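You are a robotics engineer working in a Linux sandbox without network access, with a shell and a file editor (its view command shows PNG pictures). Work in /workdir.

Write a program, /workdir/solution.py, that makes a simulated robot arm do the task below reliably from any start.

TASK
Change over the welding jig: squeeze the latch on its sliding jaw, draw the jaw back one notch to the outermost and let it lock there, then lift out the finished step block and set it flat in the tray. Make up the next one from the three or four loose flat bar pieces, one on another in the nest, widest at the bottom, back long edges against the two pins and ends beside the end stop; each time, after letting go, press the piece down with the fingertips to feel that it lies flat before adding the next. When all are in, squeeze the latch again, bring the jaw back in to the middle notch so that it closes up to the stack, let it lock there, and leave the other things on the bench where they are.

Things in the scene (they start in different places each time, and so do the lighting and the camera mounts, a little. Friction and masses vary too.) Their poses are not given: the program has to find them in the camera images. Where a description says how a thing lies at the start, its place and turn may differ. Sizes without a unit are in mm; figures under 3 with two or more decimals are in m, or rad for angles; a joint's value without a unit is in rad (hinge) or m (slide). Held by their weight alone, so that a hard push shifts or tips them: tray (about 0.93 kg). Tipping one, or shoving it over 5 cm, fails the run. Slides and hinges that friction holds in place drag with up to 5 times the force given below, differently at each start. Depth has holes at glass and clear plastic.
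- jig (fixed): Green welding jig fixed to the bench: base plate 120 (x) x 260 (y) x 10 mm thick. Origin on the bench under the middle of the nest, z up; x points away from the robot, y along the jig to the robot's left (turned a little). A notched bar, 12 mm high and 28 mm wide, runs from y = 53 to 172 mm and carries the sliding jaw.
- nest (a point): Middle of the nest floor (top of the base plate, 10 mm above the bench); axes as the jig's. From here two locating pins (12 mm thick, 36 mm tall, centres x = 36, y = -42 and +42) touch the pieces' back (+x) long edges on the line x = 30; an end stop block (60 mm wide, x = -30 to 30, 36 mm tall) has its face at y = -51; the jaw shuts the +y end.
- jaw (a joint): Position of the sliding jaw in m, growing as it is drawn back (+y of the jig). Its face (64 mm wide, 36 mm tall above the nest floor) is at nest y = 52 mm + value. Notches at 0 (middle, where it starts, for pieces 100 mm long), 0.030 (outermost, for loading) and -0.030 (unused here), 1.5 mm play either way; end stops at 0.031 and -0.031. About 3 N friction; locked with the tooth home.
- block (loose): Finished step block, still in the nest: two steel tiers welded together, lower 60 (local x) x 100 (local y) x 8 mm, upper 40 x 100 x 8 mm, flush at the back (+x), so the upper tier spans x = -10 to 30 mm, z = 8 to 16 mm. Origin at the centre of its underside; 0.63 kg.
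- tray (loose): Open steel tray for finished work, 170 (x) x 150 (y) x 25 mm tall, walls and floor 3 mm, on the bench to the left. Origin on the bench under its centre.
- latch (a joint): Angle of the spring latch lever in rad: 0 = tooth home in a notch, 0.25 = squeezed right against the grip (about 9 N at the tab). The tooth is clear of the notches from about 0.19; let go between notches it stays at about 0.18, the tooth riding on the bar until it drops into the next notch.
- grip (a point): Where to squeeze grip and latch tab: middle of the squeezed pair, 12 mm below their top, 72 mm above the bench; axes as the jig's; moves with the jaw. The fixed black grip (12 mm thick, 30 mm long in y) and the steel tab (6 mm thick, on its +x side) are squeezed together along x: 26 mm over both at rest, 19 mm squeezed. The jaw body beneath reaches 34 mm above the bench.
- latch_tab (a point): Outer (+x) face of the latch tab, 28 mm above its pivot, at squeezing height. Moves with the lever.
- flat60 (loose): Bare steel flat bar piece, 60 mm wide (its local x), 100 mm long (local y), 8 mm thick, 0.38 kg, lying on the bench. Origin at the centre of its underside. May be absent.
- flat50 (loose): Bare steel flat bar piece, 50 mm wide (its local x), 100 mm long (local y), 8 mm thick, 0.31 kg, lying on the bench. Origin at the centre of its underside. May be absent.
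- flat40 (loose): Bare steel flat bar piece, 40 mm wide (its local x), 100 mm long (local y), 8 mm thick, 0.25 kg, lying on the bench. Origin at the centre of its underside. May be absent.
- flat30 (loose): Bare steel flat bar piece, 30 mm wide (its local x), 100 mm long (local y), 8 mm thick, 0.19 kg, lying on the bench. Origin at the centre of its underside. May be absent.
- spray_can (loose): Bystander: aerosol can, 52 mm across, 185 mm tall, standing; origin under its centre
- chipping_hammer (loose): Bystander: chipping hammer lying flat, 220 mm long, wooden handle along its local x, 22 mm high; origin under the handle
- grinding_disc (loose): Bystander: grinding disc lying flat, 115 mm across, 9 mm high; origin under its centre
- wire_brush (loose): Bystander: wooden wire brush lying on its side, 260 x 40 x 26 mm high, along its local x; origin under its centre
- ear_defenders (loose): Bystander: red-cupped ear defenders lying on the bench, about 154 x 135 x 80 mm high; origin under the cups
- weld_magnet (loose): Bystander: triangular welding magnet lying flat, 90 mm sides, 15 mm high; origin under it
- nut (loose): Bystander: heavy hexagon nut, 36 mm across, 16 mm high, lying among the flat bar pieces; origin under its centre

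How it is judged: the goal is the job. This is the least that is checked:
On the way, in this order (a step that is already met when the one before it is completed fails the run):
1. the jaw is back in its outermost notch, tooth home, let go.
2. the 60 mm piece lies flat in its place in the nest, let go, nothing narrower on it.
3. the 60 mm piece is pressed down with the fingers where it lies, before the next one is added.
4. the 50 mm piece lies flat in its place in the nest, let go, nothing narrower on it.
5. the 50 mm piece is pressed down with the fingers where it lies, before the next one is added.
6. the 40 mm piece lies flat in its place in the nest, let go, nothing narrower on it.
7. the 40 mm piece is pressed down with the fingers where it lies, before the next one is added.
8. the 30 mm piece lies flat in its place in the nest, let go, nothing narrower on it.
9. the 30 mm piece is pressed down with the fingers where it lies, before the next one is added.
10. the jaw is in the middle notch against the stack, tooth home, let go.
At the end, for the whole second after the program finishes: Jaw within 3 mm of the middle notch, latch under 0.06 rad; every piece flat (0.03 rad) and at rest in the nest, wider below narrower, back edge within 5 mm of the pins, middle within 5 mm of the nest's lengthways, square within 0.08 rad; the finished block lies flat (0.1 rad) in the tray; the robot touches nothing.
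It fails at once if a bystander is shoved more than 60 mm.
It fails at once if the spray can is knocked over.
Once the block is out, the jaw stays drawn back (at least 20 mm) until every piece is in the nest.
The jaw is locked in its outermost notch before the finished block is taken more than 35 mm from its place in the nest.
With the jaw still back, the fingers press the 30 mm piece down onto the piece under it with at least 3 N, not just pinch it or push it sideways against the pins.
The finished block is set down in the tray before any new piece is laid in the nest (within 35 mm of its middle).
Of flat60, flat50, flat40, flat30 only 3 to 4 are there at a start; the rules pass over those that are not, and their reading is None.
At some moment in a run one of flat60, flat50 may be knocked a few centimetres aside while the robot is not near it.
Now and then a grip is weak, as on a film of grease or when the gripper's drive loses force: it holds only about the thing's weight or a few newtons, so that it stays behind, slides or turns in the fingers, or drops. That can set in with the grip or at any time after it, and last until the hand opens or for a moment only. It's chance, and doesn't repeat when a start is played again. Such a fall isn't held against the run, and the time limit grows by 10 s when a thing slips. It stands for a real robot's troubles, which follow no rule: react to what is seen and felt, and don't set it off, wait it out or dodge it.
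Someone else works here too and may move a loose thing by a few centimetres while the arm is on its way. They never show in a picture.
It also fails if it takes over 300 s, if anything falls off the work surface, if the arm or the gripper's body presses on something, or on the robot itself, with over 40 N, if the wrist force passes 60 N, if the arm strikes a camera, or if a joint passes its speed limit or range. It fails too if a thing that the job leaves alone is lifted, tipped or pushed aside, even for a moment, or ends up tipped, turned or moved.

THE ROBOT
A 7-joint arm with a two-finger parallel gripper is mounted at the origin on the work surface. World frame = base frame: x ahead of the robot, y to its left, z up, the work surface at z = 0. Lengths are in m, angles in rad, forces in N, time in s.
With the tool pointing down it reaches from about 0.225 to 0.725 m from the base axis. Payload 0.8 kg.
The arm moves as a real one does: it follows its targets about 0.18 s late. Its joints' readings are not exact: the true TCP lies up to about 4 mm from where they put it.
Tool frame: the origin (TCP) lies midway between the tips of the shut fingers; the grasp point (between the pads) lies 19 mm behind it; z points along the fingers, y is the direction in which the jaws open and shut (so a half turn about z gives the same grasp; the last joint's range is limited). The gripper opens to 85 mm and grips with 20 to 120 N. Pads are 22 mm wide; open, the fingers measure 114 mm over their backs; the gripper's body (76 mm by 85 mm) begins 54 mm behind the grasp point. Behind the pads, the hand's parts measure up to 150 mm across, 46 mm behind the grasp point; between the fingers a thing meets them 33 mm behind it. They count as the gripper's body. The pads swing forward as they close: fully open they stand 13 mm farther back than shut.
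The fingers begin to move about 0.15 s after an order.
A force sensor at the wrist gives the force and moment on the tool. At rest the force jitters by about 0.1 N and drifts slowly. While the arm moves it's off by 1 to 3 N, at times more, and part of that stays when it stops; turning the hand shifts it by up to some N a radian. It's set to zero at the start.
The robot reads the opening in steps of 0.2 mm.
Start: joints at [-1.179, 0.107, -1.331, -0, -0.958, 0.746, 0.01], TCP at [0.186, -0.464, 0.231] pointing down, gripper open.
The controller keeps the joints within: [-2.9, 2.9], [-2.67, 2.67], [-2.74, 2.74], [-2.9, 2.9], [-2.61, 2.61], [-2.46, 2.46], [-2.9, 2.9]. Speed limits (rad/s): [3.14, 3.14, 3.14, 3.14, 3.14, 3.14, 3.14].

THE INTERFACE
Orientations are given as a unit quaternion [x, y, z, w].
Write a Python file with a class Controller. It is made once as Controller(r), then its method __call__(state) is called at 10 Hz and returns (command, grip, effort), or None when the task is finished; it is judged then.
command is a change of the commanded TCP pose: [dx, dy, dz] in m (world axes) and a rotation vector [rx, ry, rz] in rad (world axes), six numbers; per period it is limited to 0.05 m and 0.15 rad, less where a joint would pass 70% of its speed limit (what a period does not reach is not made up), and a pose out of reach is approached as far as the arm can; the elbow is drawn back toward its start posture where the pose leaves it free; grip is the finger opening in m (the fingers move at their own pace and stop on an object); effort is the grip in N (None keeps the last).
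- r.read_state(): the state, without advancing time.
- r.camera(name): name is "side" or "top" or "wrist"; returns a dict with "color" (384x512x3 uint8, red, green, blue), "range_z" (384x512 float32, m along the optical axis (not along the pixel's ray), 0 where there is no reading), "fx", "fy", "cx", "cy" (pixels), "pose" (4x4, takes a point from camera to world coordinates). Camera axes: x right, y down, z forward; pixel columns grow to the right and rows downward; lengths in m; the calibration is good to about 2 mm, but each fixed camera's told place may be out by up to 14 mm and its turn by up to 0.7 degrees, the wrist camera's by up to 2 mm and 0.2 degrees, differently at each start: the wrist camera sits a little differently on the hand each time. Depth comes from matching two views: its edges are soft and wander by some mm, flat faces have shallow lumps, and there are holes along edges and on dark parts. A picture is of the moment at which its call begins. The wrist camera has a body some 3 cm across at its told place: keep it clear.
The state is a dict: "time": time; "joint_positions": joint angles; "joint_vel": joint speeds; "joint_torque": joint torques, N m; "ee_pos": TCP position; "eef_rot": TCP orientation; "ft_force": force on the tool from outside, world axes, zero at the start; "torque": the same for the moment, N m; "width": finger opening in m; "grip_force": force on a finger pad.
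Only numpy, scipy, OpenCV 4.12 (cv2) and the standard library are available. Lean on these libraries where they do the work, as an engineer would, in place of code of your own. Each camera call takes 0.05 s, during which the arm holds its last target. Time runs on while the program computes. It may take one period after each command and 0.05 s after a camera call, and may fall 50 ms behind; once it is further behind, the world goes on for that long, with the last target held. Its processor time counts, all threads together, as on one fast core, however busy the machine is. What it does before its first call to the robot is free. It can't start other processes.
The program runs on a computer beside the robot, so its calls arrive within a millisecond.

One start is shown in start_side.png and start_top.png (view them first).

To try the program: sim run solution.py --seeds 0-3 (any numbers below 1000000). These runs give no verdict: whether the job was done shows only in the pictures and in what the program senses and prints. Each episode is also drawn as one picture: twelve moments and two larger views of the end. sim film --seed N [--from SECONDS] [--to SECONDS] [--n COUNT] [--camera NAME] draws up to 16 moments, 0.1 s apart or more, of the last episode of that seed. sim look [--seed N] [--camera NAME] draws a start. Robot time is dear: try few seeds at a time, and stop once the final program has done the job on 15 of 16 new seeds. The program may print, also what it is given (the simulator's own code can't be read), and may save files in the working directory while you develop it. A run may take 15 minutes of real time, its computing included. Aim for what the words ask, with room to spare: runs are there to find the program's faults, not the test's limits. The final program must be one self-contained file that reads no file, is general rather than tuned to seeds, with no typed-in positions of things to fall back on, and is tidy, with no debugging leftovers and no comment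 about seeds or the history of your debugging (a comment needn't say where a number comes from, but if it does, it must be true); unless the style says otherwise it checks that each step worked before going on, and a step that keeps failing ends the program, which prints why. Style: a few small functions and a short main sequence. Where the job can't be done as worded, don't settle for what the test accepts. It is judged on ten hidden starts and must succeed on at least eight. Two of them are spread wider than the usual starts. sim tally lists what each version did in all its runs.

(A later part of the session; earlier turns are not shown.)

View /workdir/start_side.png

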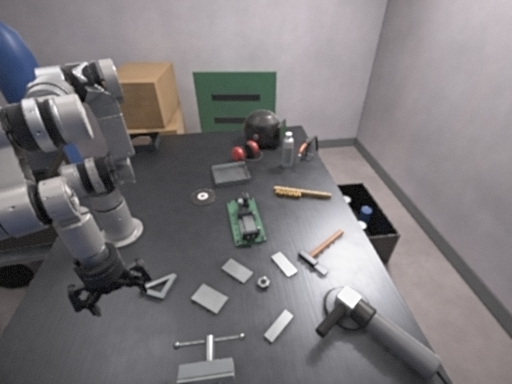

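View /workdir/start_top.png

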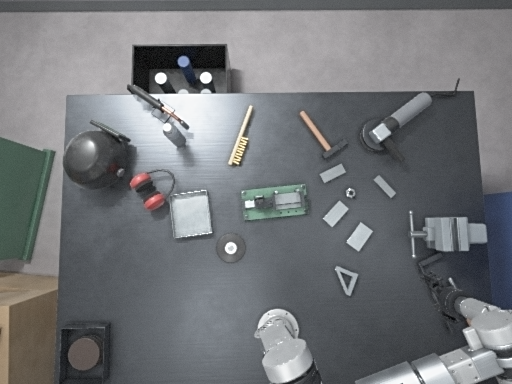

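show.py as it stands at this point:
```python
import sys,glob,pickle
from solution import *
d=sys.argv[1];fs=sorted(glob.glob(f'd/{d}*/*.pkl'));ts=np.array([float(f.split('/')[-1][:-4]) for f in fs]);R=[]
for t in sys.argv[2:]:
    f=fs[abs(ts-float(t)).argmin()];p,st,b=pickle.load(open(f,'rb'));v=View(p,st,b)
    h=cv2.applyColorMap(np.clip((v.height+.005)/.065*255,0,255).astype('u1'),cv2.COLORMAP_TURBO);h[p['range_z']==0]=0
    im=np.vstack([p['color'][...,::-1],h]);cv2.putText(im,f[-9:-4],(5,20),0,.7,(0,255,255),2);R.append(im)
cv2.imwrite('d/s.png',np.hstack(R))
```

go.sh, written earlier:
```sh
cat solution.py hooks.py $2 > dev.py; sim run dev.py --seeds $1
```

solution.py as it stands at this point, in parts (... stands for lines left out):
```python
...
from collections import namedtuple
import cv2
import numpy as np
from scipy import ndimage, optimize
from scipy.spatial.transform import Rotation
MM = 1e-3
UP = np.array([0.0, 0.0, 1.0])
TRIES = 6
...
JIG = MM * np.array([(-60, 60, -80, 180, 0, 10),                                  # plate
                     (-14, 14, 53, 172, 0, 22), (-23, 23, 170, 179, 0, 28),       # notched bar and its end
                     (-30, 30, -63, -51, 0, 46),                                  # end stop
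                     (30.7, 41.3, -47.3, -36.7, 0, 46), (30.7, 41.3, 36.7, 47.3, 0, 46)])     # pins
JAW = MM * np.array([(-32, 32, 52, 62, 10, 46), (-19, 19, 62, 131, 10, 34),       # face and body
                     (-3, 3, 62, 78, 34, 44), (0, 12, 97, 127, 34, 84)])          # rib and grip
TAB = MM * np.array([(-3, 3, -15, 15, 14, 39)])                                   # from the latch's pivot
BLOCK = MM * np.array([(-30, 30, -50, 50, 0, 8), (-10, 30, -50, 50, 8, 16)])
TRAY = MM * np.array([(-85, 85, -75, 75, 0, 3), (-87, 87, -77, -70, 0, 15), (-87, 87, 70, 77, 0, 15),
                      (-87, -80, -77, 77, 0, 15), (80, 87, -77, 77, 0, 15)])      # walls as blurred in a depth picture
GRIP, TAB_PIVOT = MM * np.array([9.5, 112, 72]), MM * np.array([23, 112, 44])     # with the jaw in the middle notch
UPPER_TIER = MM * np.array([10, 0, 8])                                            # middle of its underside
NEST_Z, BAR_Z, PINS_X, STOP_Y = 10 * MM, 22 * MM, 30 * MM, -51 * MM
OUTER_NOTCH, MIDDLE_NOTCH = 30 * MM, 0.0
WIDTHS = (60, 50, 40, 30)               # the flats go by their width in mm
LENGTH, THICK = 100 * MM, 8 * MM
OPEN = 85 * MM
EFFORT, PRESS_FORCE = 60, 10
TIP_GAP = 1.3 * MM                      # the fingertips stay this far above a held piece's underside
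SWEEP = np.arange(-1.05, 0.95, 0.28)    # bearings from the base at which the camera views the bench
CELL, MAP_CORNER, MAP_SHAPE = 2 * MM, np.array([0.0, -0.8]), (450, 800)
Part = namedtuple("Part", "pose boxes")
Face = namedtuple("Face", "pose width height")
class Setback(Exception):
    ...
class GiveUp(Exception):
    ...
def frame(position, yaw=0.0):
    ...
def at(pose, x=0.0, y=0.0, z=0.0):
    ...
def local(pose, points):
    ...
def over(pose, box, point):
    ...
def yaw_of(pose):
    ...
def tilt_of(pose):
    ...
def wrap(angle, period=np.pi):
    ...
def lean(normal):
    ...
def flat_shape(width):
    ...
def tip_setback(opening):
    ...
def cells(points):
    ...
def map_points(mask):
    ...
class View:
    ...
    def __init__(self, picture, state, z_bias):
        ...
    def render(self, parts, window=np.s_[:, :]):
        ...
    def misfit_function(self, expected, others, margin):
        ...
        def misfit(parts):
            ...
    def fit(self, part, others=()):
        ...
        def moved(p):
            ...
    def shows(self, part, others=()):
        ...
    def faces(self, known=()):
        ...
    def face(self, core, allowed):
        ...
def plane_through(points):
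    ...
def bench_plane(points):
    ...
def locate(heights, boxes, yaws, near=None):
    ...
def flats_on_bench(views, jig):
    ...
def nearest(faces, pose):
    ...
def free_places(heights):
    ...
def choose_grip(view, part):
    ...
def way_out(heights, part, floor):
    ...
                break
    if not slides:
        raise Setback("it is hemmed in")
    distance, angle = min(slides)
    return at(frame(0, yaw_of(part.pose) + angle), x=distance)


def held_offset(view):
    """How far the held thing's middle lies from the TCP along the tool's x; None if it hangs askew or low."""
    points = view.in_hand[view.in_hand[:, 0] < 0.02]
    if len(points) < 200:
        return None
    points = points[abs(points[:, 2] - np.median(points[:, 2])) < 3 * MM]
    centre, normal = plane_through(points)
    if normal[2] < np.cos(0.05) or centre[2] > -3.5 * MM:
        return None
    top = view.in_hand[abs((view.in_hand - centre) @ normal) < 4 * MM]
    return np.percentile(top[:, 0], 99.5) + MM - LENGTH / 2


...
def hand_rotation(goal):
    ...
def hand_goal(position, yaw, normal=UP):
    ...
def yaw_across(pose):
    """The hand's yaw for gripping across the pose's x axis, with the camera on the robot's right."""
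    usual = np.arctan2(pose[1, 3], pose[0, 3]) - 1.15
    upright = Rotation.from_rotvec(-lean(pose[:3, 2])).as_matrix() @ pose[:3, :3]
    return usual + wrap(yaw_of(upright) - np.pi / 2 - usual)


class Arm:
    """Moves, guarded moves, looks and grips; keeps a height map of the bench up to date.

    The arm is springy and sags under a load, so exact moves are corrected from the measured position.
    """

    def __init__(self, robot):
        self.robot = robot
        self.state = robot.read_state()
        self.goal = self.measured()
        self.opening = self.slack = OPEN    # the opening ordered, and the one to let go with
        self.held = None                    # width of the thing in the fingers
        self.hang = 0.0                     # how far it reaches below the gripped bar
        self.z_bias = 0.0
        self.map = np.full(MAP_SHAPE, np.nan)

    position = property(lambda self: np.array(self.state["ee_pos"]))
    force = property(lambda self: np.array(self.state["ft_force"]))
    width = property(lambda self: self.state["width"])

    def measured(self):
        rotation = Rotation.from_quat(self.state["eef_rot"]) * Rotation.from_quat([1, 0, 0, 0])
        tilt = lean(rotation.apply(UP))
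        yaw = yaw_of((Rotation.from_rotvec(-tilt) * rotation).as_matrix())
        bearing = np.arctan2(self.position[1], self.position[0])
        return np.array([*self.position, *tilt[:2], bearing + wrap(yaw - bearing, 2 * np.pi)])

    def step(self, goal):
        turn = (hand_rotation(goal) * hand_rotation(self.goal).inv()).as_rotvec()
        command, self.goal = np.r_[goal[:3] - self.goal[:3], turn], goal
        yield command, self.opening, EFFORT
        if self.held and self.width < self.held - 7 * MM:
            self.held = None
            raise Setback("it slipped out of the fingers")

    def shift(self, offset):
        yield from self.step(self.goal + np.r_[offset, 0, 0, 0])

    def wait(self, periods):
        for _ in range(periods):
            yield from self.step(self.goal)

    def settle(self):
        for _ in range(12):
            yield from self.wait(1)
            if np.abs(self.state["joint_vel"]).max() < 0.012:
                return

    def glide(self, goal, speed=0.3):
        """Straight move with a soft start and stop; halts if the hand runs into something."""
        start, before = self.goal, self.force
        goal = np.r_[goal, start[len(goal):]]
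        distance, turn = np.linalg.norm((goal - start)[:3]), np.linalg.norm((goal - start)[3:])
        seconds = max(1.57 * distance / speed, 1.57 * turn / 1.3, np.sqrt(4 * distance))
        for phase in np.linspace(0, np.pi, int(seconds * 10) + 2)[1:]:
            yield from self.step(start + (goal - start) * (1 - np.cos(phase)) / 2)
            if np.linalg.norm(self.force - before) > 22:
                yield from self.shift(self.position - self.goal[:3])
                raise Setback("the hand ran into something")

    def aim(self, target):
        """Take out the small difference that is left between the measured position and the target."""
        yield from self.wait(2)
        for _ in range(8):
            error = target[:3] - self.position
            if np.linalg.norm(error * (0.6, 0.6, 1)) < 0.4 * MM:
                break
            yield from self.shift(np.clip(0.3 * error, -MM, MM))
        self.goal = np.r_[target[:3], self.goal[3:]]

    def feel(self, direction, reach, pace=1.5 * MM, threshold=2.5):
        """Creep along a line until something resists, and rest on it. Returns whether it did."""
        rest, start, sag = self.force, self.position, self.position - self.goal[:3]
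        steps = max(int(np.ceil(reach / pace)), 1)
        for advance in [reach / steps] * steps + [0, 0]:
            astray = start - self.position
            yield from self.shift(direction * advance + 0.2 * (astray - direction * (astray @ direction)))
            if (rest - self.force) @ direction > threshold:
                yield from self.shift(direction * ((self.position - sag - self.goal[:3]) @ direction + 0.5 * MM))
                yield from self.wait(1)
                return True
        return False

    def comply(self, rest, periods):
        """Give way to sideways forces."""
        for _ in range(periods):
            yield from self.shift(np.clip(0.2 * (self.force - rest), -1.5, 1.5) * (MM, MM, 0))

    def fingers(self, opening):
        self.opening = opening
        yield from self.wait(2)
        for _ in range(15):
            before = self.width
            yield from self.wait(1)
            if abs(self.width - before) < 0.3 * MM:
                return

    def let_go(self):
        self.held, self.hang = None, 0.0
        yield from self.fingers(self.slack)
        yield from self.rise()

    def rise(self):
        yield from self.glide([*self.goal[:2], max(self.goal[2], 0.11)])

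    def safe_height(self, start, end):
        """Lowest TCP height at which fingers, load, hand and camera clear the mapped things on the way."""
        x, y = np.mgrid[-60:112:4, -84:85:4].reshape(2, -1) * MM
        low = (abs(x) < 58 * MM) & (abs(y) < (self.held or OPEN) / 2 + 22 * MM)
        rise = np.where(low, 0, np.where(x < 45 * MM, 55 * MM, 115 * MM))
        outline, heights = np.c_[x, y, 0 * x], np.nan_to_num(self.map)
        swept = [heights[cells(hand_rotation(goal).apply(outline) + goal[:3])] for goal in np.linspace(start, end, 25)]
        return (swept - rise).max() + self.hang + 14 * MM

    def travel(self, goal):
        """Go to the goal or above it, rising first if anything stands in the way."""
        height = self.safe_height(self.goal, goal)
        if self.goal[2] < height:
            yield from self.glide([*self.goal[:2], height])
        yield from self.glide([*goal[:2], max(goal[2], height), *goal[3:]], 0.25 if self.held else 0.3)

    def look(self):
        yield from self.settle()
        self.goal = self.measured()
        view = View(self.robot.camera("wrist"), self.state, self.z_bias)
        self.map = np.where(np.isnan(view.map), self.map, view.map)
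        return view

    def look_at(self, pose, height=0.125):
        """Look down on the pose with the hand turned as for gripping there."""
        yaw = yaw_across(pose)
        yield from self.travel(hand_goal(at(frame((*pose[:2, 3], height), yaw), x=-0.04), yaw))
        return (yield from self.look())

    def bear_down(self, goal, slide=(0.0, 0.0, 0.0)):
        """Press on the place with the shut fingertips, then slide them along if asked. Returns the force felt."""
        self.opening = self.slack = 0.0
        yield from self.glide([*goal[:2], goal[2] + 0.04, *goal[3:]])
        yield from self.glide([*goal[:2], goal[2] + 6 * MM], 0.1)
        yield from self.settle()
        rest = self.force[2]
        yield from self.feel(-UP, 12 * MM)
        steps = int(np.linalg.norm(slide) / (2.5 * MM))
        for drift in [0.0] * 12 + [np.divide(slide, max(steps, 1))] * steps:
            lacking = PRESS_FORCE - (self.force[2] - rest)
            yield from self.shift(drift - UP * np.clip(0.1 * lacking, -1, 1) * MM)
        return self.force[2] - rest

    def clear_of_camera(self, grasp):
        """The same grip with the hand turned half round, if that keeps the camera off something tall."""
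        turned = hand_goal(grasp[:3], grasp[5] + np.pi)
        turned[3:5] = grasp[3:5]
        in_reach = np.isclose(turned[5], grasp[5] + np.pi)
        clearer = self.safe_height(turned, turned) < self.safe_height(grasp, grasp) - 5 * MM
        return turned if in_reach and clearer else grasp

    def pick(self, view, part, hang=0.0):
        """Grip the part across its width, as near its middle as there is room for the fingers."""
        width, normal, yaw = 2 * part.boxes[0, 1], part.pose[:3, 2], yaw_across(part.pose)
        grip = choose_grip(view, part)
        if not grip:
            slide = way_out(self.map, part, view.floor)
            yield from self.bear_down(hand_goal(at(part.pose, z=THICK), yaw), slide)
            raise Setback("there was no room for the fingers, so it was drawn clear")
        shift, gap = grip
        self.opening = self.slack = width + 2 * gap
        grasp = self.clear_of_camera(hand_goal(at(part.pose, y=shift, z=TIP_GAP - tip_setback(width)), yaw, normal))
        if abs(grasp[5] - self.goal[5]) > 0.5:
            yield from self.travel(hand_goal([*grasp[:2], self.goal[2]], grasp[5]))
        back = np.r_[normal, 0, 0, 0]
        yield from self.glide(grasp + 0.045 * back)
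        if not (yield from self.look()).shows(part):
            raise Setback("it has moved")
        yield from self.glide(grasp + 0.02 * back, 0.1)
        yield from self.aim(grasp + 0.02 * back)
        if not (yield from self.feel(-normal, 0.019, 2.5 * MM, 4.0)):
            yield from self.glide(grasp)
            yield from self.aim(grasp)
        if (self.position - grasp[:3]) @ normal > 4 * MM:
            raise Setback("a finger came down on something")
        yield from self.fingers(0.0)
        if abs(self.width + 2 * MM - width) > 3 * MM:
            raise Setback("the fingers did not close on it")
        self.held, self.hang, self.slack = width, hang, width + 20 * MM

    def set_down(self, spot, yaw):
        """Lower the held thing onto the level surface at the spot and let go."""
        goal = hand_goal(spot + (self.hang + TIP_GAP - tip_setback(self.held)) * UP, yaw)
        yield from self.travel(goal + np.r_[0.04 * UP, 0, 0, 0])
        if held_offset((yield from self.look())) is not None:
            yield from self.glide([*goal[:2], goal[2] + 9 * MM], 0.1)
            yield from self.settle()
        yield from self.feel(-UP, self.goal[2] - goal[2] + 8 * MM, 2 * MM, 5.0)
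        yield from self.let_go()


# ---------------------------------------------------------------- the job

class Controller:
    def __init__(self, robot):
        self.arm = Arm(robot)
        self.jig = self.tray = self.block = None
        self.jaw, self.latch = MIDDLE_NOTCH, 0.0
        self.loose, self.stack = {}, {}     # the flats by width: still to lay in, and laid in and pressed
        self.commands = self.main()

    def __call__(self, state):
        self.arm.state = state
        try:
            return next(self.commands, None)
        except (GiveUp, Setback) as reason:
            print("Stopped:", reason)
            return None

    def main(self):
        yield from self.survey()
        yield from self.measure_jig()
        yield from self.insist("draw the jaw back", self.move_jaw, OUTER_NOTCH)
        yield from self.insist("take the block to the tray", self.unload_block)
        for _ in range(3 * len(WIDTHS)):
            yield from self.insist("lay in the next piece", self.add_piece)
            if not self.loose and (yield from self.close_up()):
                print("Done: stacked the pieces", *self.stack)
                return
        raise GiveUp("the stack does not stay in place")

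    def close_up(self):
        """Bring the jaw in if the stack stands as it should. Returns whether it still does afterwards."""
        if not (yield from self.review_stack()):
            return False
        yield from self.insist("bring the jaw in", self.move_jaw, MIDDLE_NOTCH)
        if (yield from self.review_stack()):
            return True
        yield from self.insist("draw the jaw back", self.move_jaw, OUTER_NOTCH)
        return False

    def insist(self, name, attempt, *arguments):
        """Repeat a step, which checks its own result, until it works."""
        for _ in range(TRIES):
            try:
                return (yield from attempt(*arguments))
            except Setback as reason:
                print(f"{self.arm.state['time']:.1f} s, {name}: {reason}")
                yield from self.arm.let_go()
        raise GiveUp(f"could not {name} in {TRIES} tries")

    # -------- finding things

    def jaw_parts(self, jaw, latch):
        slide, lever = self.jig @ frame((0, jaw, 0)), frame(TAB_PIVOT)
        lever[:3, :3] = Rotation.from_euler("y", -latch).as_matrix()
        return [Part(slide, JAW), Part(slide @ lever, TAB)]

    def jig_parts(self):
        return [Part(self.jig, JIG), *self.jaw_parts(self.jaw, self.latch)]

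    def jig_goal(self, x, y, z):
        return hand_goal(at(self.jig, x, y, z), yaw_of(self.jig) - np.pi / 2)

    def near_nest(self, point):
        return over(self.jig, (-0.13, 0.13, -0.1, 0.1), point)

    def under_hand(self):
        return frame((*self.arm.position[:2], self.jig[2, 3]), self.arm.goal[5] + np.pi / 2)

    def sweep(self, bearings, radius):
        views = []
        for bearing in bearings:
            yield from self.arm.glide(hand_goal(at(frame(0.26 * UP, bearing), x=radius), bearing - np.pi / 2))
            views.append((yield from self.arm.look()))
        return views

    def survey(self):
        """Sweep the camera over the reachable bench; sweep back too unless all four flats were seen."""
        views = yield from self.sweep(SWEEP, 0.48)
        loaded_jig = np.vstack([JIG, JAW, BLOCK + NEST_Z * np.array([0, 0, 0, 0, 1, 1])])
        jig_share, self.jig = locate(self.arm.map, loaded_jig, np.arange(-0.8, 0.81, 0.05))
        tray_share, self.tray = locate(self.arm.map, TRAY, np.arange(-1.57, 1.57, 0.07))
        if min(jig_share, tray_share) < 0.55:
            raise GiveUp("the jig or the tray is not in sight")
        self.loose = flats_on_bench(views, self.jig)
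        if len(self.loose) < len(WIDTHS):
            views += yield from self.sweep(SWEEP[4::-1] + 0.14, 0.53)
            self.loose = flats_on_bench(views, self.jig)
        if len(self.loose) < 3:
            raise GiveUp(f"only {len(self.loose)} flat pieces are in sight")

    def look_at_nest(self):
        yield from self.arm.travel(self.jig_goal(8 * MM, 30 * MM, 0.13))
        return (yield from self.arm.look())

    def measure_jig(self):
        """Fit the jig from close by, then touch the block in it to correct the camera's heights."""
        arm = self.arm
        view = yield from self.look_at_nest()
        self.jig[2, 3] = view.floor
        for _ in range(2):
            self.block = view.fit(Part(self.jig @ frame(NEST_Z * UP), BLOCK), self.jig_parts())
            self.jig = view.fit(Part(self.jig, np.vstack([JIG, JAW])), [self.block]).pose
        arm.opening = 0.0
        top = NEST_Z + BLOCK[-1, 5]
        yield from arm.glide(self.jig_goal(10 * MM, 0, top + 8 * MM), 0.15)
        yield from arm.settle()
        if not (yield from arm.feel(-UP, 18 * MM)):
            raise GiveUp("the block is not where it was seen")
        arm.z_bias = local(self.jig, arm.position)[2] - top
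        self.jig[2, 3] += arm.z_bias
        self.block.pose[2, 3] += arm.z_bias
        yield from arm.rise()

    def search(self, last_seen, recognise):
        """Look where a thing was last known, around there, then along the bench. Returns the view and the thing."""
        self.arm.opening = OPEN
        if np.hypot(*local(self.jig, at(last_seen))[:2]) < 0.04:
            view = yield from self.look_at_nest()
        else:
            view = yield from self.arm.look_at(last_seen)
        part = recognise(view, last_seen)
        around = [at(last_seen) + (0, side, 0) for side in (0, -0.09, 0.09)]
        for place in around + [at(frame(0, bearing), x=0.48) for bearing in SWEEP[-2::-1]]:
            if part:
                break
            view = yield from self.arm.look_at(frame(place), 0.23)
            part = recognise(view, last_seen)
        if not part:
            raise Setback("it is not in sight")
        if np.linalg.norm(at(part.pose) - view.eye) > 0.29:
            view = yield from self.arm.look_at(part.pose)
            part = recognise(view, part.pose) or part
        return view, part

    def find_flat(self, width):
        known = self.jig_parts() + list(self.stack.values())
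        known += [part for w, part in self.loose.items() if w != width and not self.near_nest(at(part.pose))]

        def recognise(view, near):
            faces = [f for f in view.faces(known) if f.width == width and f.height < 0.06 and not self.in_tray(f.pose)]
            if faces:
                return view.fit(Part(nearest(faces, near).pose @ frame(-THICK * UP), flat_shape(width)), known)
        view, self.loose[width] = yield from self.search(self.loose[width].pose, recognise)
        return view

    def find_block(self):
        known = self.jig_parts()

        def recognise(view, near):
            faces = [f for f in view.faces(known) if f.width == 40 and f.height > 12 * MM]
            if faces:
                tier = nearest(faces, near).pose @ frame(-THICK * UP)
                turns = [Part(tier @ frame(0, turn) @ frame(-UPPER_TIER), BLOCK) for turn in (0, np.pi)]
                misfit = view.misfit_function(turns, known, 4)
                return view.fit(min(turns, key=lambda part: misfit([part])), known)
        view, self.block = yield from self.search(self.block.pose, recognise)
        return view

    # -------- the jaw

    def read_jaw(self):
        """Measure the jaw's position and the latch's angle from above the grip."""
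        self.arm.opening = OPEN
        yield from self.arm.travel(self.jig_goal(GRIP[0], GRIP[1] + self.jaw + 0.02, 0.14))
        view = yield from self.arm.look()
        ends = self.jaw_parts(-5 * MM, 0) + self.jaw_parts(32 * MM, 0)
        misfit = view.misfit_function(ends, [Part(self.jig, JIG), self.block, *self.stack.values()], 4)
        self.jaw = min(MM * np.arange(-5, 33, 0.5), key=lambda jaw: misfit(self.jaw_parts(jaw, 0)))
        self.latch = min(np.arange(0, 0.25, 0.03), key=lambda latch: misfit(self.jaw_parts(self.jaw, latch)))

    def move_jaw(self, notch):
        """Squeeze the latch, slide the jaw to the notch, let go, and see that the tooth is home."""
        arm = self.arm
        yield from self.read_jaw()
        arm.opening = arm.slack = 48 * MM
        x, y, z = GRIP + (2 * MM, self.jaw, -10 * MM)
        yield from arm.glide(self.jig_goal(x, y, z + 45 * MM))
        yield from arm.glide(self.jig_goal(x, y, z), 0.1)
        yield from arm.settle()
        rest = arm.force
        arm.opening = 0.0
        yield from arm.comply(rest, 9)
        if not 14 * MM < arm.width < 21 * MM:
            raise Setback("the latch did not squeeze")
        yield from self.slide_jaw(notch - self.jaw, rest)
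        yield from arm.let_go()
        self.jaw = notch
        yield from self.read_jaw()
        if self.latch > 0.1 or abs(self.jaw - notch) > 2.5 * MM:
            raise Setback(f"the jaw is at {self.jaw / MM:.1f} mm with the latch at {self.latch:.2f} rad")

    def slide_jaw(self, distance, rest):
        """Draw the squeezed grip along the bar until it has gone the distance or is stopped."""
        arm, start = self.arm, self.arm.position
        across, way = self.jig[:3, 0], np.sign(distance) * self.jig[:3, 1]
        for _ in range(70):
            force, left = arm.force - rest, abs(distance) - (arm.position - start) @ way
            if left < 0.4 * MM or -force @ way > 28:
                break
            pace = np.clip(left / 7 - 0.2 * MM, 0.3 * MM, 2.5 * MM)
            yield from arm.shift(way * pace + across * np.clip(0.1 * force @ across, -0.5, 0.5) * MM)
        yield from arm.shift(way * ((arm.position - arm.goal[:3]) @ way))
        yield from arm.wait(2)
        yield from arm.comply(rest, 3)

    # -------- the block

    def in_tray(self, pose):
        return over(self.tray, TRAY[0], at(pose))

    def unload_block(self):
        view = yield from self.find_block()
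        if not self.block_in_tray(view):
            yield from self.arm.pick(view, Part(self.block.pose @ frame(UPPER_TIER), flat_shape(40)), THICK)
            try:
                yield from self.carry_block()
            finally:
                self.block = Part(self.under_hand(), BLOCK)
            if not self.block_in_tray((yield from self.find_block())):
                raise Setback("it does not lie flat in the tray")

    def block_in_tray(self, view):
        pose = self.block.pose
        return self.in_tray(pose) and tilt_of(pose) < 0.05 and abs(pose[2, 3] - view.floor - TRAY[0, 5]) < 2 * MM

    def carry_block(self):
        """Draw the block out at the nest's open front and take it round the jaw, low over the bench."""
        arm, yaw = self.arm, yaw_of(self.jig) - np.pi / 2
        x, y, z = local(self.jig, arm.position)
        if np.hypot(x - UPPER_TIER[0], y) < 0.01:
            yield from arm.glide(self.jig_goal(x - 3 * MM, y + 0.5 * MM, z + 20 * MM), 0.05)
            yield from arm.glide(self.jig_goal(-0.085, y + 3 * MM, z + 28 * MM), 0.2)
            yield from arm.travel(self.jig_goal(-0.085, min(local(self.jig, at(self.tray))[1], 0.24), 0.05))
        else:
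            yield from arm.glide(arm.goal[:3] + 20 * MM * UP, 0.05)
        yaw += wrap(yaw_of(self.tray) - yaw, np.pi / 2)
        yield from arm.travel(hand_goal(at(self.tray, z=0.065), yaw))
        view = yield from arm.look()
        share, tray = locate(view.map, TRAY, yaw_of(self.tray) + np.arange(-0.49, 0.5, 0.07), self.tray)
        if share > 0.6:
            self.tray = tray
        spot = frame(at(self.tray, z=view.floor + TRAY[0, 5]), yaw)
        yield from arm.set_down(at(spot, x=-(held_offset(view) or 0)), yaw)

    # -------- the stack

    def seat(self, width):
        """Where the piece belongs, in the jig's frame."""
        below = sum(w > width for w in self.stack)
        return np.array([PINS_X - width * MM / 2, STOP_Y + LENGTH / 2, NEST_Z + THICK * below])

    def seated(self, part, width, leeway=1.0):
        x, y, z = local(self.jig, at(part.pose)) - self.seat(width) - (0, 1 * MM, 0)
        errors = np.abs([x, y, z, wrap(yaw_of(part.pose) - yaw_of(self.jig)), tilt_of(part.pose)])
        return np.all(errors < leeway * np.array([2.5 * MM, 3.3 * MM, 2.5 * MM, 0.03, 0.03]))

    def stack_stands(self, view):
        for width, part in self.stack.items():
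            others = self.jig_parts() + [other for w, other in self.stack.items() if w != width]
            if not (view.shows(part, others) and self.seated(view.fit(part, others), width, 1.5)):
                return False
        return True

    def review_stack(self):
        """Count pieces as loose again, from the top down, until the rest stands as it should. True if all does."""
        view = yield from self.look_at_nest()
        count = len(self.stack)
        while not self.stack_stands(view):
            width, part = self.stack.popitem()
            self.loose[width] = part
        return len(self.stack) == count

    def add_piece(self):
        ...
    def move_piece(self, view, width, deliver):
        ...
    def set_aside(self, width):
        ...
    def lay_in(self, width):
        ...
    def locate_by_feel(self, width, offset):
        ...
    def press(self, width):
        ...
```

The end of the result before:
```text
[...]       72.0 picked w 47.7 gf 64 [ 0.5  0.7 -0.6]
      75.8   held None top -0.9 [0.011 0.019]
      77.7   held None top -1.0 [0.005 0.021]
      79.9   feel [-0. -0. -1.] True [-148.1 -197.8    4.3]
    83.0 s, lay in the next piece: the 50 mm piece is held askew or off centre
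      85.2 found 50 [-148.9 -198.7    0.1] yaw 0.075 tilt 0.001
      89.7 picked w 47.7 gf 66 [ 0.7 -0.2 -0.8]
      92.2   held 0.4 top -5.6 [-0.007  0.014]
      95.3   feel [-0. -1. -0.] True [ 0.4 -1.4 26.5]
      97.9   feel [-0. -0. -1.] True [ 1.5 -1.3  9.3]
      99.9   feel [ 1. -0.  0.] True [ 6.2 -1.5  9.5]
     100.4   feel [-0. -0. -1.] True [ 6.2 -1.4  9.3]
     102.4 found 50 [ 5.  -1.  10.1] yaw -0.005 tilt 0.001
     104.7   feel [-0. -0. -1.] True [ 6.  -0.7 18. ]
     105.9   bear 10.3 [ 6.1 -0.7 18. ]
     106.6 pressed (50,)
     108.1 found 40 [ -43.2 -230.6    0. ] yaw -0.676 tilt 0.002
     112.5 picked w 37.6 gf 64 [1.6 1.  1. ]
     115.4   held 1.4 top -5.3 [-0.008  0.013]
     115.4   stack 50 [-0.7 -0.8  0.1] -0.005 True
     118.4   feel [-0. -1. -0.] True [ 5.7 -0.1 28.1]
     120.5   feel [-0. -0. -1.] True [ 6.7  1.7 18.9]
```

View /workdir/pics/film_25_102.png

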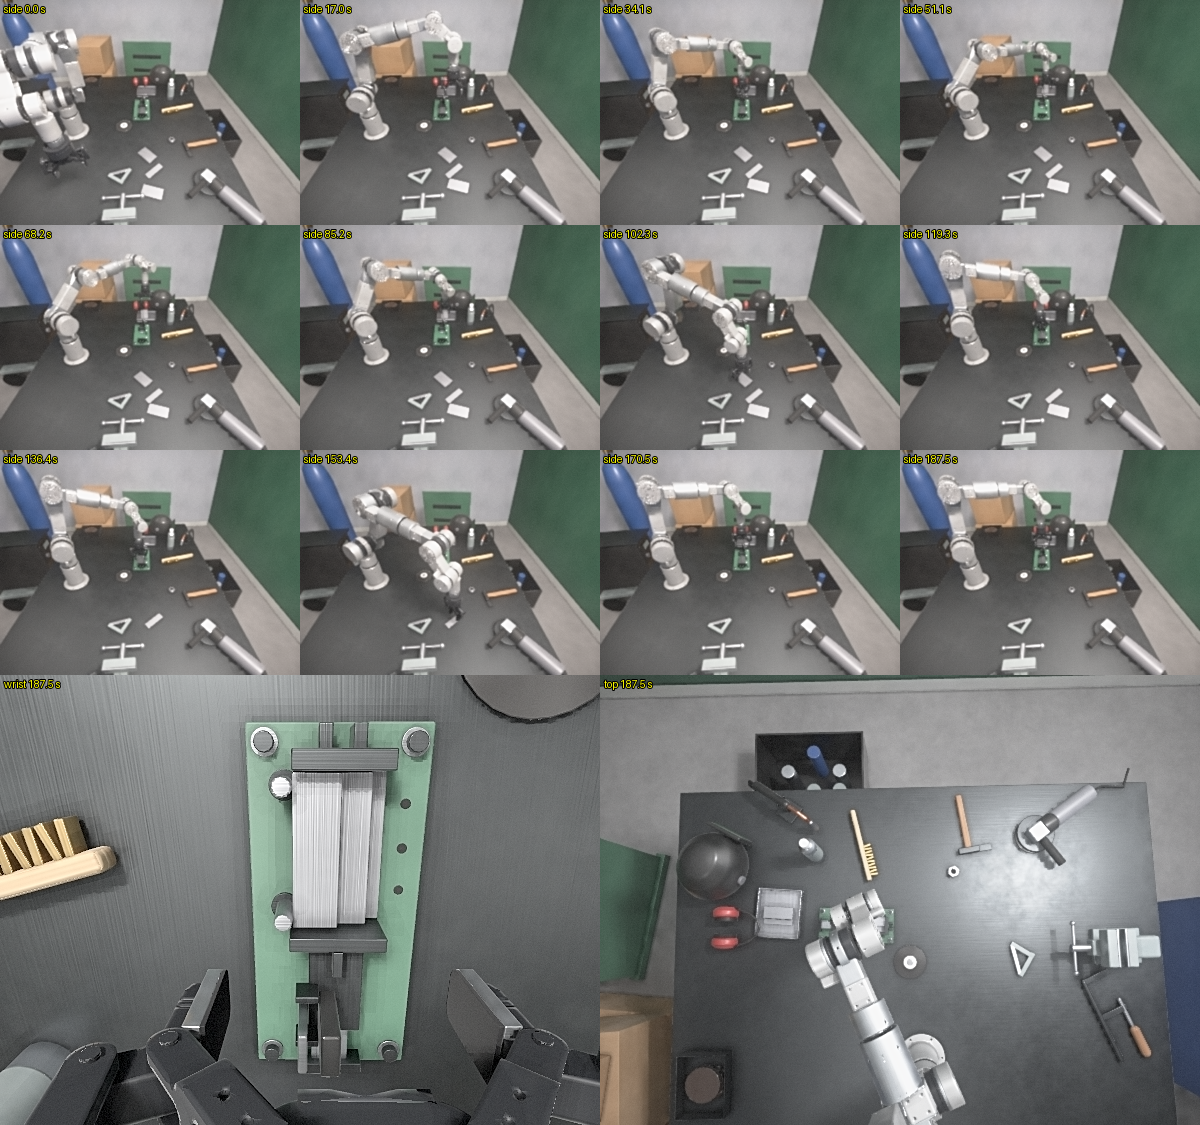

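```bash
cd /workdir; python3 show.py 03df 10.8 47.2 52.7 95.3; grep "  stack" log | grep -v " 1[2-9][0-9].. " | head -40;  sed -n '/^seed 100: /,/^seed 102: /p' log | grep "stack\|held";  sed -n '/^seed 104: /,/^seed 105: /p' log | grep "stack\|held"
```

View /workdir/d/s.png

```text
      80.0   stack 60 [-0.2 -0.4 -0.1] -0.005 True
     101.7   stack 60 [ 0.2 -1.5 -0.1] 0.003 True
     101.7   stack 50 [-0.1  2.5  0.1] -0.002 True
      86.3   stack 50 [ 0.1 -0.5 -0.2] -0.001 True
     109.8   stack 50 [ 0.   1.6 -0.2] 0.006 True
     109.8   stack 40 [0.  1.8 0.1] -0.003 True
     115.4   stack 50 [-0.7 -0.8  0.1] -0.005 True
      39.2   held 1.0 top -6.8 [0.003 0.015]
      40.5   held 1.1 top -6.8 [-0.002  0.016]
      57.9   held 0.4 top -6.8 [0.006 0.009]
      80.0   held 0.9 top -6.7 [0.    0.019]
      80.0   stack 60 [-0.2 -0.4 -0.1] -0.005 True
     101.7   held 1.0 top -6.3 [-0.002  0.015]
     101.7   stack 60 [ 0.2 -1.5 -0.1] 0.003 True
     101.7   stack 50 [-0.1  2.5  0.1] -0.002 True
     124.7   held 0.7 top -7.2 [-0.007  0.019]
     124.7   stack 60 [-0.1 -3.3 -0.1] -0.004 True
     124.7   stack 50 [-0.3  4.9  0.1] -0.01 True
     124.7   stack 40 [ 0.   1.1 -0. ] -0.002 True
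     138.3   stack 60 [ 0.   0.  -0.1] -0.003 True
     138.3   stack 50 [-0.1 -0.1  0.1] 0.007 True
     138.3   stack 40 [ 0.1  1.5 -0. ] -0.003 True
     138.3   stack 30 [0.  1.3 0. ] -0.001 True
     148.8   stack 60 [ 0.5  0.1 -0.1] 0.0 True
     148.8   stack 50 [-0.2  2.2  0.1] 0.001 True
     148.8   stack 40 [-0.1  1.3 -0. ] 0.002 True
     148.8   stack 30 [-0.2  1.3  0. ] -0.004 True
    Done: stacked the pieces 60 50 40 30
      46.1   held -0.2 top -6.7 [ 0.004 -0.003]
      47.4   held -0.4 top -6.7 [-0.001 -0.013]
      63.1   held 0.6 top -6.9 [-0.009  0.001]
      86.3   held 0.7 top -6.2 [-0.006  0.004]
      86.3   stack 50 [ 0.1 -0.5 -0.2] -0.001 True
     109.8   held 1.0 top -6.6 [-0.003 -0.014]
     109.8   stack 50 [ 0.   1.6 -0.2] 0.006 True
     109.8   stack 40 [0.  1.8 0.1] -0.003 True
     123.5   stack 50 [ 0.   0.6 -0.2] -0.002 True
     123.5   stack 40 [-0.2  1.2  0.1] -0.002 True
     123.5   stack 30 [ 0.1  1.4 -0. ] -0.002 True
     133.3   stack 50 [ 0.1 -0.9 -0.2] -0.0 True
     133.3   stack 40 [0.  0.9 0.1] -0.016 True
     133.3   stack 30 [-0.2  2.  -0. ] -0.001 True
    Done: stacked the pieces 50 40 30
```

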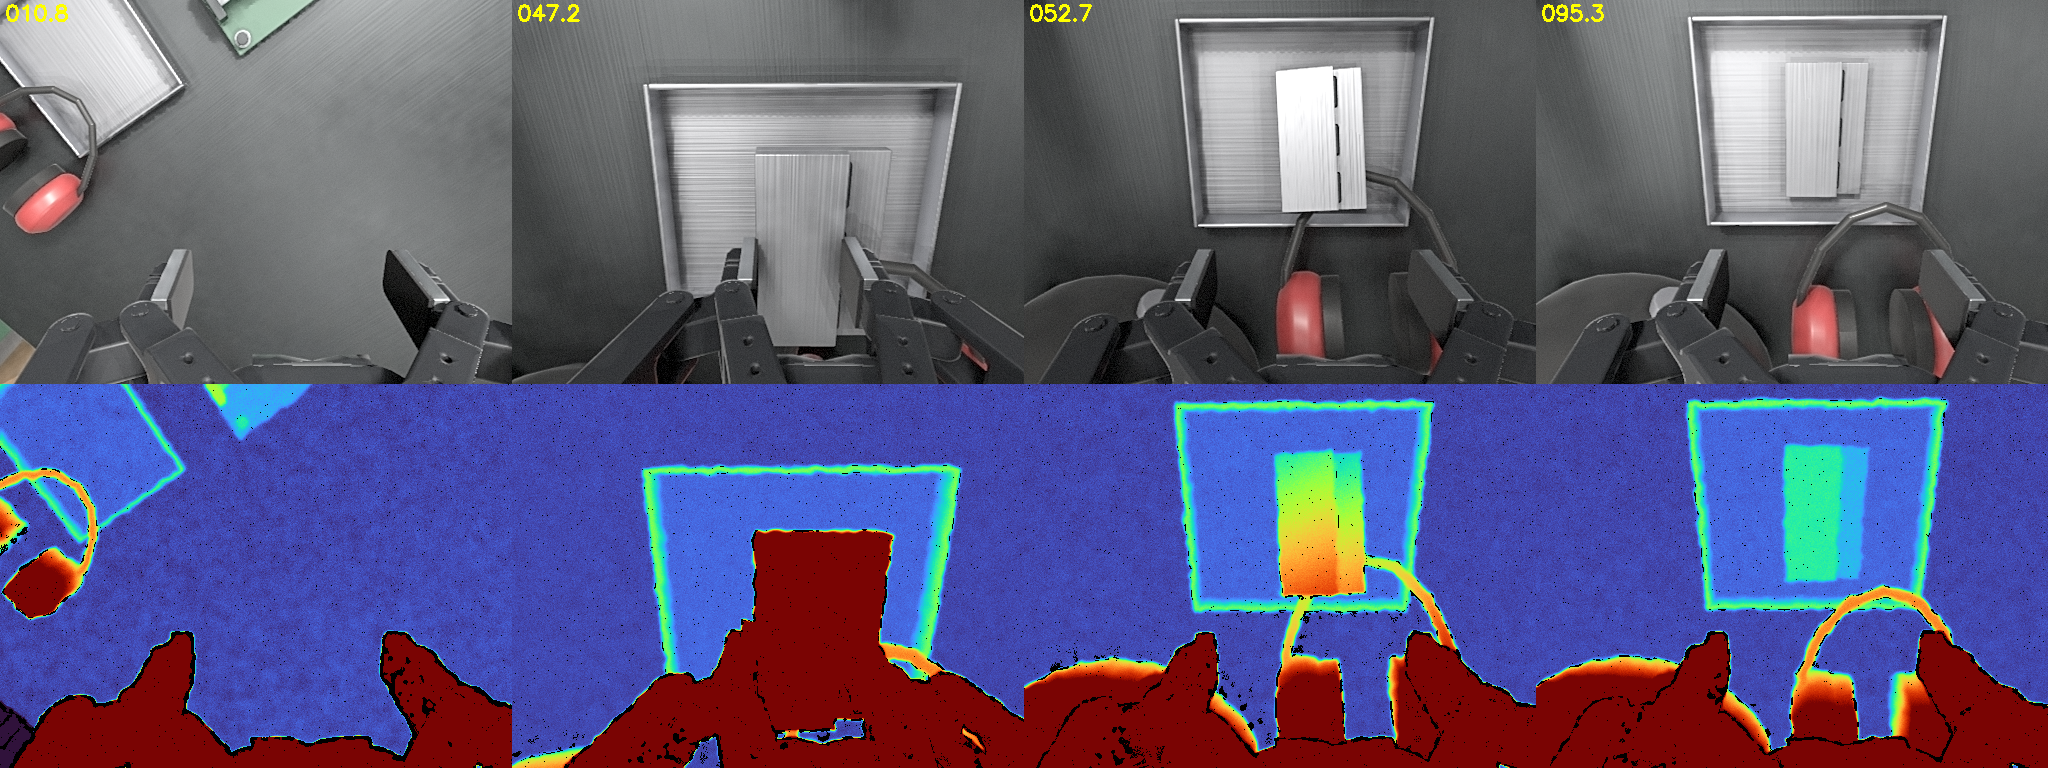

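```bash
cd /workdir; python3 - <<'E'
s=open('solution.py').read()
def rep(a,b):
    global s
    assert s.count(a)==1,a
    s=s.replace(a,b)
def cut(a,b,new):
    global s
    i=s.index(a);j=s.index(b,i);s=s[:i]+new+s[j:]
rep("def held_offset(",'''def place_in_tray(tray, heights, yaw):
    """Spot and hand yaw at which block, hand and camera keep clear of the walls and of what overhangs them."""
    tall = np.nan_to_num(heights) > 30 * MM
    things = map_points(tall) + np.outer(heights[tall], UP)
    things = things[np.linalg.norm(things[:, :2] - tray[:2, 3], axis=1) < 0.2]
    walls = [at(tray, 82 * MM * x, 72 * MM * y) for k in np.linspace(-1, 1, 60) for side in (-1, 1)
             for x, y in ((k, side), (side, k))]
    points = np.vstack([things, walls])
    ahead = np.interp(points[:, 2], (0.09, 0.11), (0.05, 0.11))
    aside = np.interp(points[:, 2], (0.045, 0.065), (0.041, 0.07))
    options = []
    for turn in np.arange(-1, 5) * np.pi / 8:
        for x, y in MM * np.mgrid[-40:41:4, -40:41:4].reshape(2, -1).T:
            place = frame(at(tray, x, y), hand_goal(at(tray), yaw + turn)[5])
            along, across, _ = local(place, points).T
            room = np.max([along - ahead, -along - LENGTH / 2, abs(across) - aside], axis=0).min()
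            options.append((min(room, 15 * MM) - np.hypot(x, y) / 20 - abs(turn) * MM, room, place))
    _, room, place = max(options, key=lambda option: option[0])
    if room < MM:
        raise GiveUp("there is no room for the block in the tray")
    return place


def held_offset(''')
cut("    def unload_block(","    def block_in_tray(",'''    def find_tray(self, view):
        share, tray = locate(view.map, TRAY, yaw_of(self.tray) + np.arange(-0.49, 0.5, 0.07), self.tray)
        if share > 0.6:
            self.tray = tray

    def unload_block(self, surroundings):
        view = yield from self.find_block()
        if not self.block_in_tray(view):
            yield from self.arm.pick(view, Part(self.block.pose @ frame(UPPER_TIER), flat_shape(40)), THICK)
            try:
                yield from self.carry_block(surroundings)
            finally:
                self.block = Part(self.under_hand(), BLOCK)
            if not self.block_in_tray((yield from self.find_block())):
                raise Setback("it does not lie flat in the tray")

    def inspect_tray(self):
        """Look at the tray while the hand is empty. Returns the height map with all that stands around it."""
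        before = self.arm.map
        view = yield from self.arm.look_at(self.tray, 0.22)
        self.find_tray(view)
        return np.fmax(before, view.map)

''')
rep("    def carry_block(self):","    def carry_block(self, surroundings):")
cut("        yaw += wrap(yaw_of(self.tray)","    # -------- the stack",'''        yaw += wrap(yaw_of(self.tray) - yaw, np.pi / 2)
        yield from arm.travel(hand_goal(at(self.tray, z=0.065), yaw))
        view = yield from arm.look()
        self.find_tray(view)
        arm.map = np.fmax(arm.map, np.where(surroundings > 30 * MM, surroundings, np.nan))
        place = place_in_tray(self.tray, arm.map, yaw)
        yield from arm.set_down(at(place, x=-(held_offset(view) or 0), z=view.floor + TRAY[0, 5]), yaw_of(place))

''')
rep("""        yield from self.insist("take the block to the tray", self.unload_block)
""","""        surroundings = yield from self.inspect_tray()
        yield from self.insist("take the block to the tray", self.unload_block, surroundings)
""")
cut("    def stack_stands(","    def review_stack(",'''    def stack_stands(self, view):
        """Whether every tier shows where it was laid, and the top one, which is in full view, is well seated."""
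        for width, part in self.stack.items():
            others = self.jig_parts() + [other for w, other in self.stack.items() if w != width]
            if not view.shows(part, others):
                return False
            if width == min(self.stack) and not self.seated(view.fit(part, others), width, 1.5):
                return False
        return True

''')
open('solution.py','w').write(s)
h=open('hooks.py').read()
h+='''
_pt=place_in_tray
def place_in_tray(t,h,y):
    t0=time.process_time(); r=_pt(t,h,y); log('place',(local(t,at(r))*1e3).round(),'turn %.2f cpu %.2f'%(yaw_of(r)-y,time.process_time()-t0)); return r
def _sh(s,a,r,t):
    others=a[1] if len(a)>1 else ()
    m=s.render([a[0],*others]); own=ndimage.minimum_filter(m>s.render(others)+MM,5)&s.valid
    f=np.mean(abs(m-s.height)[own]<3.5*MM)
    if f<.93 or own.sum()<600: log('  shows',round(a[0].boxes[0,1]*2e3),own.sum(),round(f,2))
wrapf(View,'shows',_sh)
'''
open('hooks.py','w').write(h)
E
bash go.sh 102,108,109,110 > log; grep -v "feel\|  stack.*True\|pressed\|picked\|bear\|slid\|held [0-9-]" log
```

```text
seed 102: ran (152.27 s, 5.77 s of it while the program computed)
  peaks (forces smoothed over 0.04 s; joint_speed as a share of its limit): {'wrist_N': 11.9, 'joint_speed': 0.43}; upsets: ['flat50 knocked at 11.6 s', 'flat60 was moved 26 mm at 22.6 s']
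  printed:
    ID 03df1a19
      10.8 locate 0.82 [0.449 0.161 0.   ] -0.05 cpu 1.31
      10.8 locate 0.68 [0.503 0.479 0.   ] -0.1 cpu 1.69
      20.8 survey {60: array([ 0.4688, -0.2341]), 30: array([ 0.499 , -0.3401]), 50: array([ 0.5128, -0.4219])} jig [0.449 0.161 0.   ] -0.05 tray [0.503 0.479 0.   ] -0.1
      27.9 jig [ 0.4476  0.1613 -0.0006] -0.051 bias 4.08
      29.1 jaw -0.5 latch 0.03
      36.9 jaw 30.0 latch 0.03
      39.4 locate 0.77 [0.501 0.477 0.   ] -0.1 cpu 0.54
      43.0 found 60 [-1.3  0.4 10.1] yaw -0.003 tilt 0.002
      52.8 locate 0.88 [0.501 0.477 0.   ] -0.1 cpu 0.59
      52.8 place [ 24. -20.   0.] turn 1.57 cpu 0.35
      60.3 found 60 [ 60.5 288.6   3. ] yaw 1.517 tilt 0.003
      64.2 found 60 [  16.9 -385.    -0.1] yaw 0.758 tilt 0.002
      83.1 found 60 [-0.2 -0.8  9.9] yaw -0.001 tilt 0.002
      90.9 found 50 [  96.2 -576.6   -0.1] yaw 1.277 tilt 0.002
     109.7 found 50 [ 4.9  0.5 18.1] yaw 0.000 tilt 0.001
     116.8 found 30 [  77.6 -496.1   -0.1] yaw -0.901 tilt 0.000
     135.5 found 30 [14.9 -0.3 26.1] yaw -0.001 tilt 0.002
     141.9 jaw 30.0 latch 0.03
     149.6 jaw 0.0 latch 0.03
    Done: stacked the pieces 60 50 30
seed 108: ran (165.98 s, 6.33 s of it while the program computed)
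  peaks (forces smoothed over 0.04 s; joint_speed as a share of its limit): {'wrist_N': 13.48, 'joint_speed': 0.43}; upsets: ['flat60 was moved 27 mm at 51.1 s', 'flat60 knocked at 76.8 s']
  printed:
    ID 0362884c
      10.8 locate 0.78 [ 0.543 -0.003  0.   ] -0.1 cpu 1.34
      10.8 locate 0.85 [0.459 0.345 0.   ] -0.1 cpu 1.68
      10.8 survey {50: array([ 0.4015, -0.2633]), 30: array([ 0.5146, -0.1966]), 40: array([ 0.3241, -0.3222]), 60: array([ 0.5582, -0.3678])} jig [ 0.543 -0.003  0.   ] -0.1 tray [0.459 0.345 0.   ] -0.1
      20.1 jig [ 0.5424 -0.0031 -0.0007] -0.098 bias -0.45
      21.3 jaw 0.0 latch 0.03
      29.1 jaw 30.0 latch 0.06
      30.9 locate 0.87 [0.459 0.345 0.   ] -0.17 cpu 0.57
      33.8 found 60 [-1.  -0.3  9.7] yaw -0.001 tilt 0.002
      42.7 locate 0.89 [0.461 0.347 0.   ] -0.17 cpu 0.58
      42.7 place [0. 0. 0.] turn 0.00 cpu 0.30
      48.3 found 60 [-123.7  343.6    2.6] yaw -0.064 tilt 0.001
      52.8 found 60 [  42.  -382.9   -0.4] yaw -1.025 tilt 0.001
      71.5 found 60 [ 0.4 -1.9  9.6] yaw -0.006 tilt 0.001
      77.6 found 50 [-116.3 -270.3   -0.1] yaw 0.358 tilt 0.002
      94.0 found 50 [ 5.2  1.3 17.8] yaw 0.001 tilt 0.002
     100.6 found 40 [-187.6 -337.3   -0.1] yaw 0.640 tilt 0.002
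    106.2 s, lay in the next piece: it slipped out of the fingers
     108.3 found 40 [-179.3 -320.1   -0.1] yaw 0.579 tilt 0.001
     124.8 found 40 [ 9.5  0.7 25.6] yaw 0.004 tilt 0.002
     130.8 found 30 [  -6.3 -195.2   -0.3] yaw -1.094 tilt 0.001
     148.2 found 30 [14.7  1.5 33.5] yaw -0.005 tilt 0.008
     154.6 jaw 30.5 latch 0.06
     163.2 jaw -0.5 latch 0.03
    Done: stacked the pieces 60 50 40 30
seed 109: ran (193.95 s, 6.15 s of it while the program computed)
  peaks (forces smoothed over 0.04 s; joint_speed as a share of its limit): {'wrist_N': 20.81, 'joint_speed': 0.48}
  printed:
    ID 046cb1da
      10.9 locate 0.80 [0.519 0.035 0.   ] 0.0 cpu 1.37
      10.9 locate 0.85 [0.375 0.321 0.   ] 0.25 cpu 1.62
      10.9 survey {30: array([ 0.4954, -0.1195]), 40: array([ 0.4012, -0.3437]), 50: array([ 0.5479, -0.436 ]), 60: array([ 0.6158, -0.2993])} jig [0.519 0.035 0.   ] 0.0 tray [0.375 0.321 0.   ] 0.25
      19.7 jig [ 0.5186  0.0356 -0.0007] 0.014 bias 1.15
      20.9 jaw -0.5 latch 0.03
      28.7 jaw 29.5 latch 0.03
      30.4 locate 0.89 [0.375 0.323 0.   ] 0.18 cpu 0.55
      33.1 found 60 [-1.5 -0.7 10. ] yaw -0.004 tilt 0.002
      42.3 locate 0.89 [0.375 0.325 0.   ] 0.18 cpu 0.58
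      42.3 place [0. 0. 0.] turn 0.00 cpu 0.30
      47.9 found 60 [-149.3  291.8    2.9] yaw 0.181 tilt 0.002
      52.0 found 60 [  96.9 -335.1   -0. ] yaw 1.491 tilt 0.003
    57.1 s, lay in the next piece: it slipped out of the fingers
      59.4 found 60 [  95.4 -336.2   -0.1] yaw 1.487 tilt 0.003
      78.1 found 60 [ 0.2 -0.6 10.1] yaw 0.004 tilt 0.002
      85.4 found 50 [  25.  -469.    -0.2] yaw 1.292 tilt 0.004
    97.4 s, lay in the next piece: it slipped out of the fingers
      99.3 found 50 [-71.4 -76.5   6.5] yaw 0.024 tilt 0.260
    111.3 s, lay in the next piece: the 50 mm piece is held askew or off centre
     113.3 found 50 [-146.   151.1    0.1] yaw -0.069 tilt 0.002
     128.9 found 50 [ 5.2 -0.5 18. ] yaw -0.001 tilt 0.001
     135.4 found 40 [-123.4 -375.6   -0. ] yaw -0.353 tilt 0.004
     153.3 found 40 [10.   0.1 25.9] yaw -0.004 tilt 0.002
     159.7 found 30 [ -24.  -155.7   -0.1] yaw 1.351 tilt 0.008
     177.0 found 30 [15.1 -0.4 33.9] yaw -0.002 tilt 0.002
     183.4 jaw 29.5 latch 0.03
     191.2 jaw 0.5 latch 0.03
    Done: stacked the pieces 60 50 40 30
seed 110: ran (176.35 s, 6.45 s of it while the program computed)
  peaks (forces smoothed over 0.04 s; joint_speed as a share of its limit): {'wrist_N': 15.96, 'joint_speed': 0.53}; upsets: ['flat50 knocked at 52.1 s']
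  printed:
    ID 043b748a
      10.9 locate 0.81 [0.461 0.119 0.   ] -0.25 cpu 1.42
      10.9 locate 0.88 [0.389 0.451 0.   ] -0.17 cpu 1.68
      10.9 survey {60: array([ 0.4751, -0.1209]), 30: array([ 0.4882, -0.241 ]), 50: array([ 0.6742, -0.1401]), 40: array([ 0.5237, -0.341 ])} jig [0.461 0.119 0.   ] -0.25 tray [0.389 0.451 0.   ] -0.17
      19.6 jig [ 0.4619  0.1192 -0.0006] -0.225 bias -0.86
      20.9 jaw -0.5 latch 0.03
      28.8 jaw 30.0 latch 0.03
      30.7 locate 0.88 [0.391 0.451 0.   ] -0.17 cpu 0.57
      33.6 found 60 [-1.3  0.1  9.8] yaw 0.000 tilt 0.002
      42.4 locate 0.88 [0.391 0.453 0.   ] -0.17 cpu 0.56
      42.4 place [0. 0. 0.] turn 0.00 cpu 0.30
      47.9 found 60 [-152.7  311.9    2.7] yaw 0.054 tilt 0.004
      51.6 found 60 [  64.4 -230.6    0. ] yaw 1.373 tilt 0.001
      70.1 found 60 [-0.3 -0.9 10. ] yaw -0.006 tilt 0.002
      76.6 found 50 [ 260.5 -155.4   -0.2] yaw 1.289 tilt 0.001
      86.2   held None top -1.3 [-0.003 -0.002]
      87.4   held None top -1.4 [-0.003  0.006]
    92.3 s, lay in the next piece: the 50 mm piece is held askew or off centre
      94.3 found 50 [-187.7   11.4    0. ] yaw 0.228 tilt 0.003
     109.7 found 50 [ 4.8 -1.3 17.9] yaw -0.000 tilt 0.004
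     116.6 found 40 [ 164.5 -432.2   -0.2] yaw -0.163 tilt 0.002
     135.2 found 40 [10.2 -1.5 25.8] yaw -0.007 tilt 0.003
     141.6 found 30 [ 106.7 -344.9   -0.3] yaw -1.038 tilt 0.002
     159.5 found 30 [14.9  0.5 33.7] yaw -0.005 tilt 0.006
     165.8 jaw 30.0 latch 0.03
     173.5 jaw 0.5 latch 0.03
    Done: stacked the pieces 60 50 40 30
seed 102 drawn, picture: /workdir/pics/film_33_102.png
seed 108 drawn, picture: /workdir/pics/film_33_108.png
seed 109 drawn, picture: /workdir/pics/film_33_109.png
seed 110 drawn, picture: /workdir/pics/film_33_110.png
4 run
```

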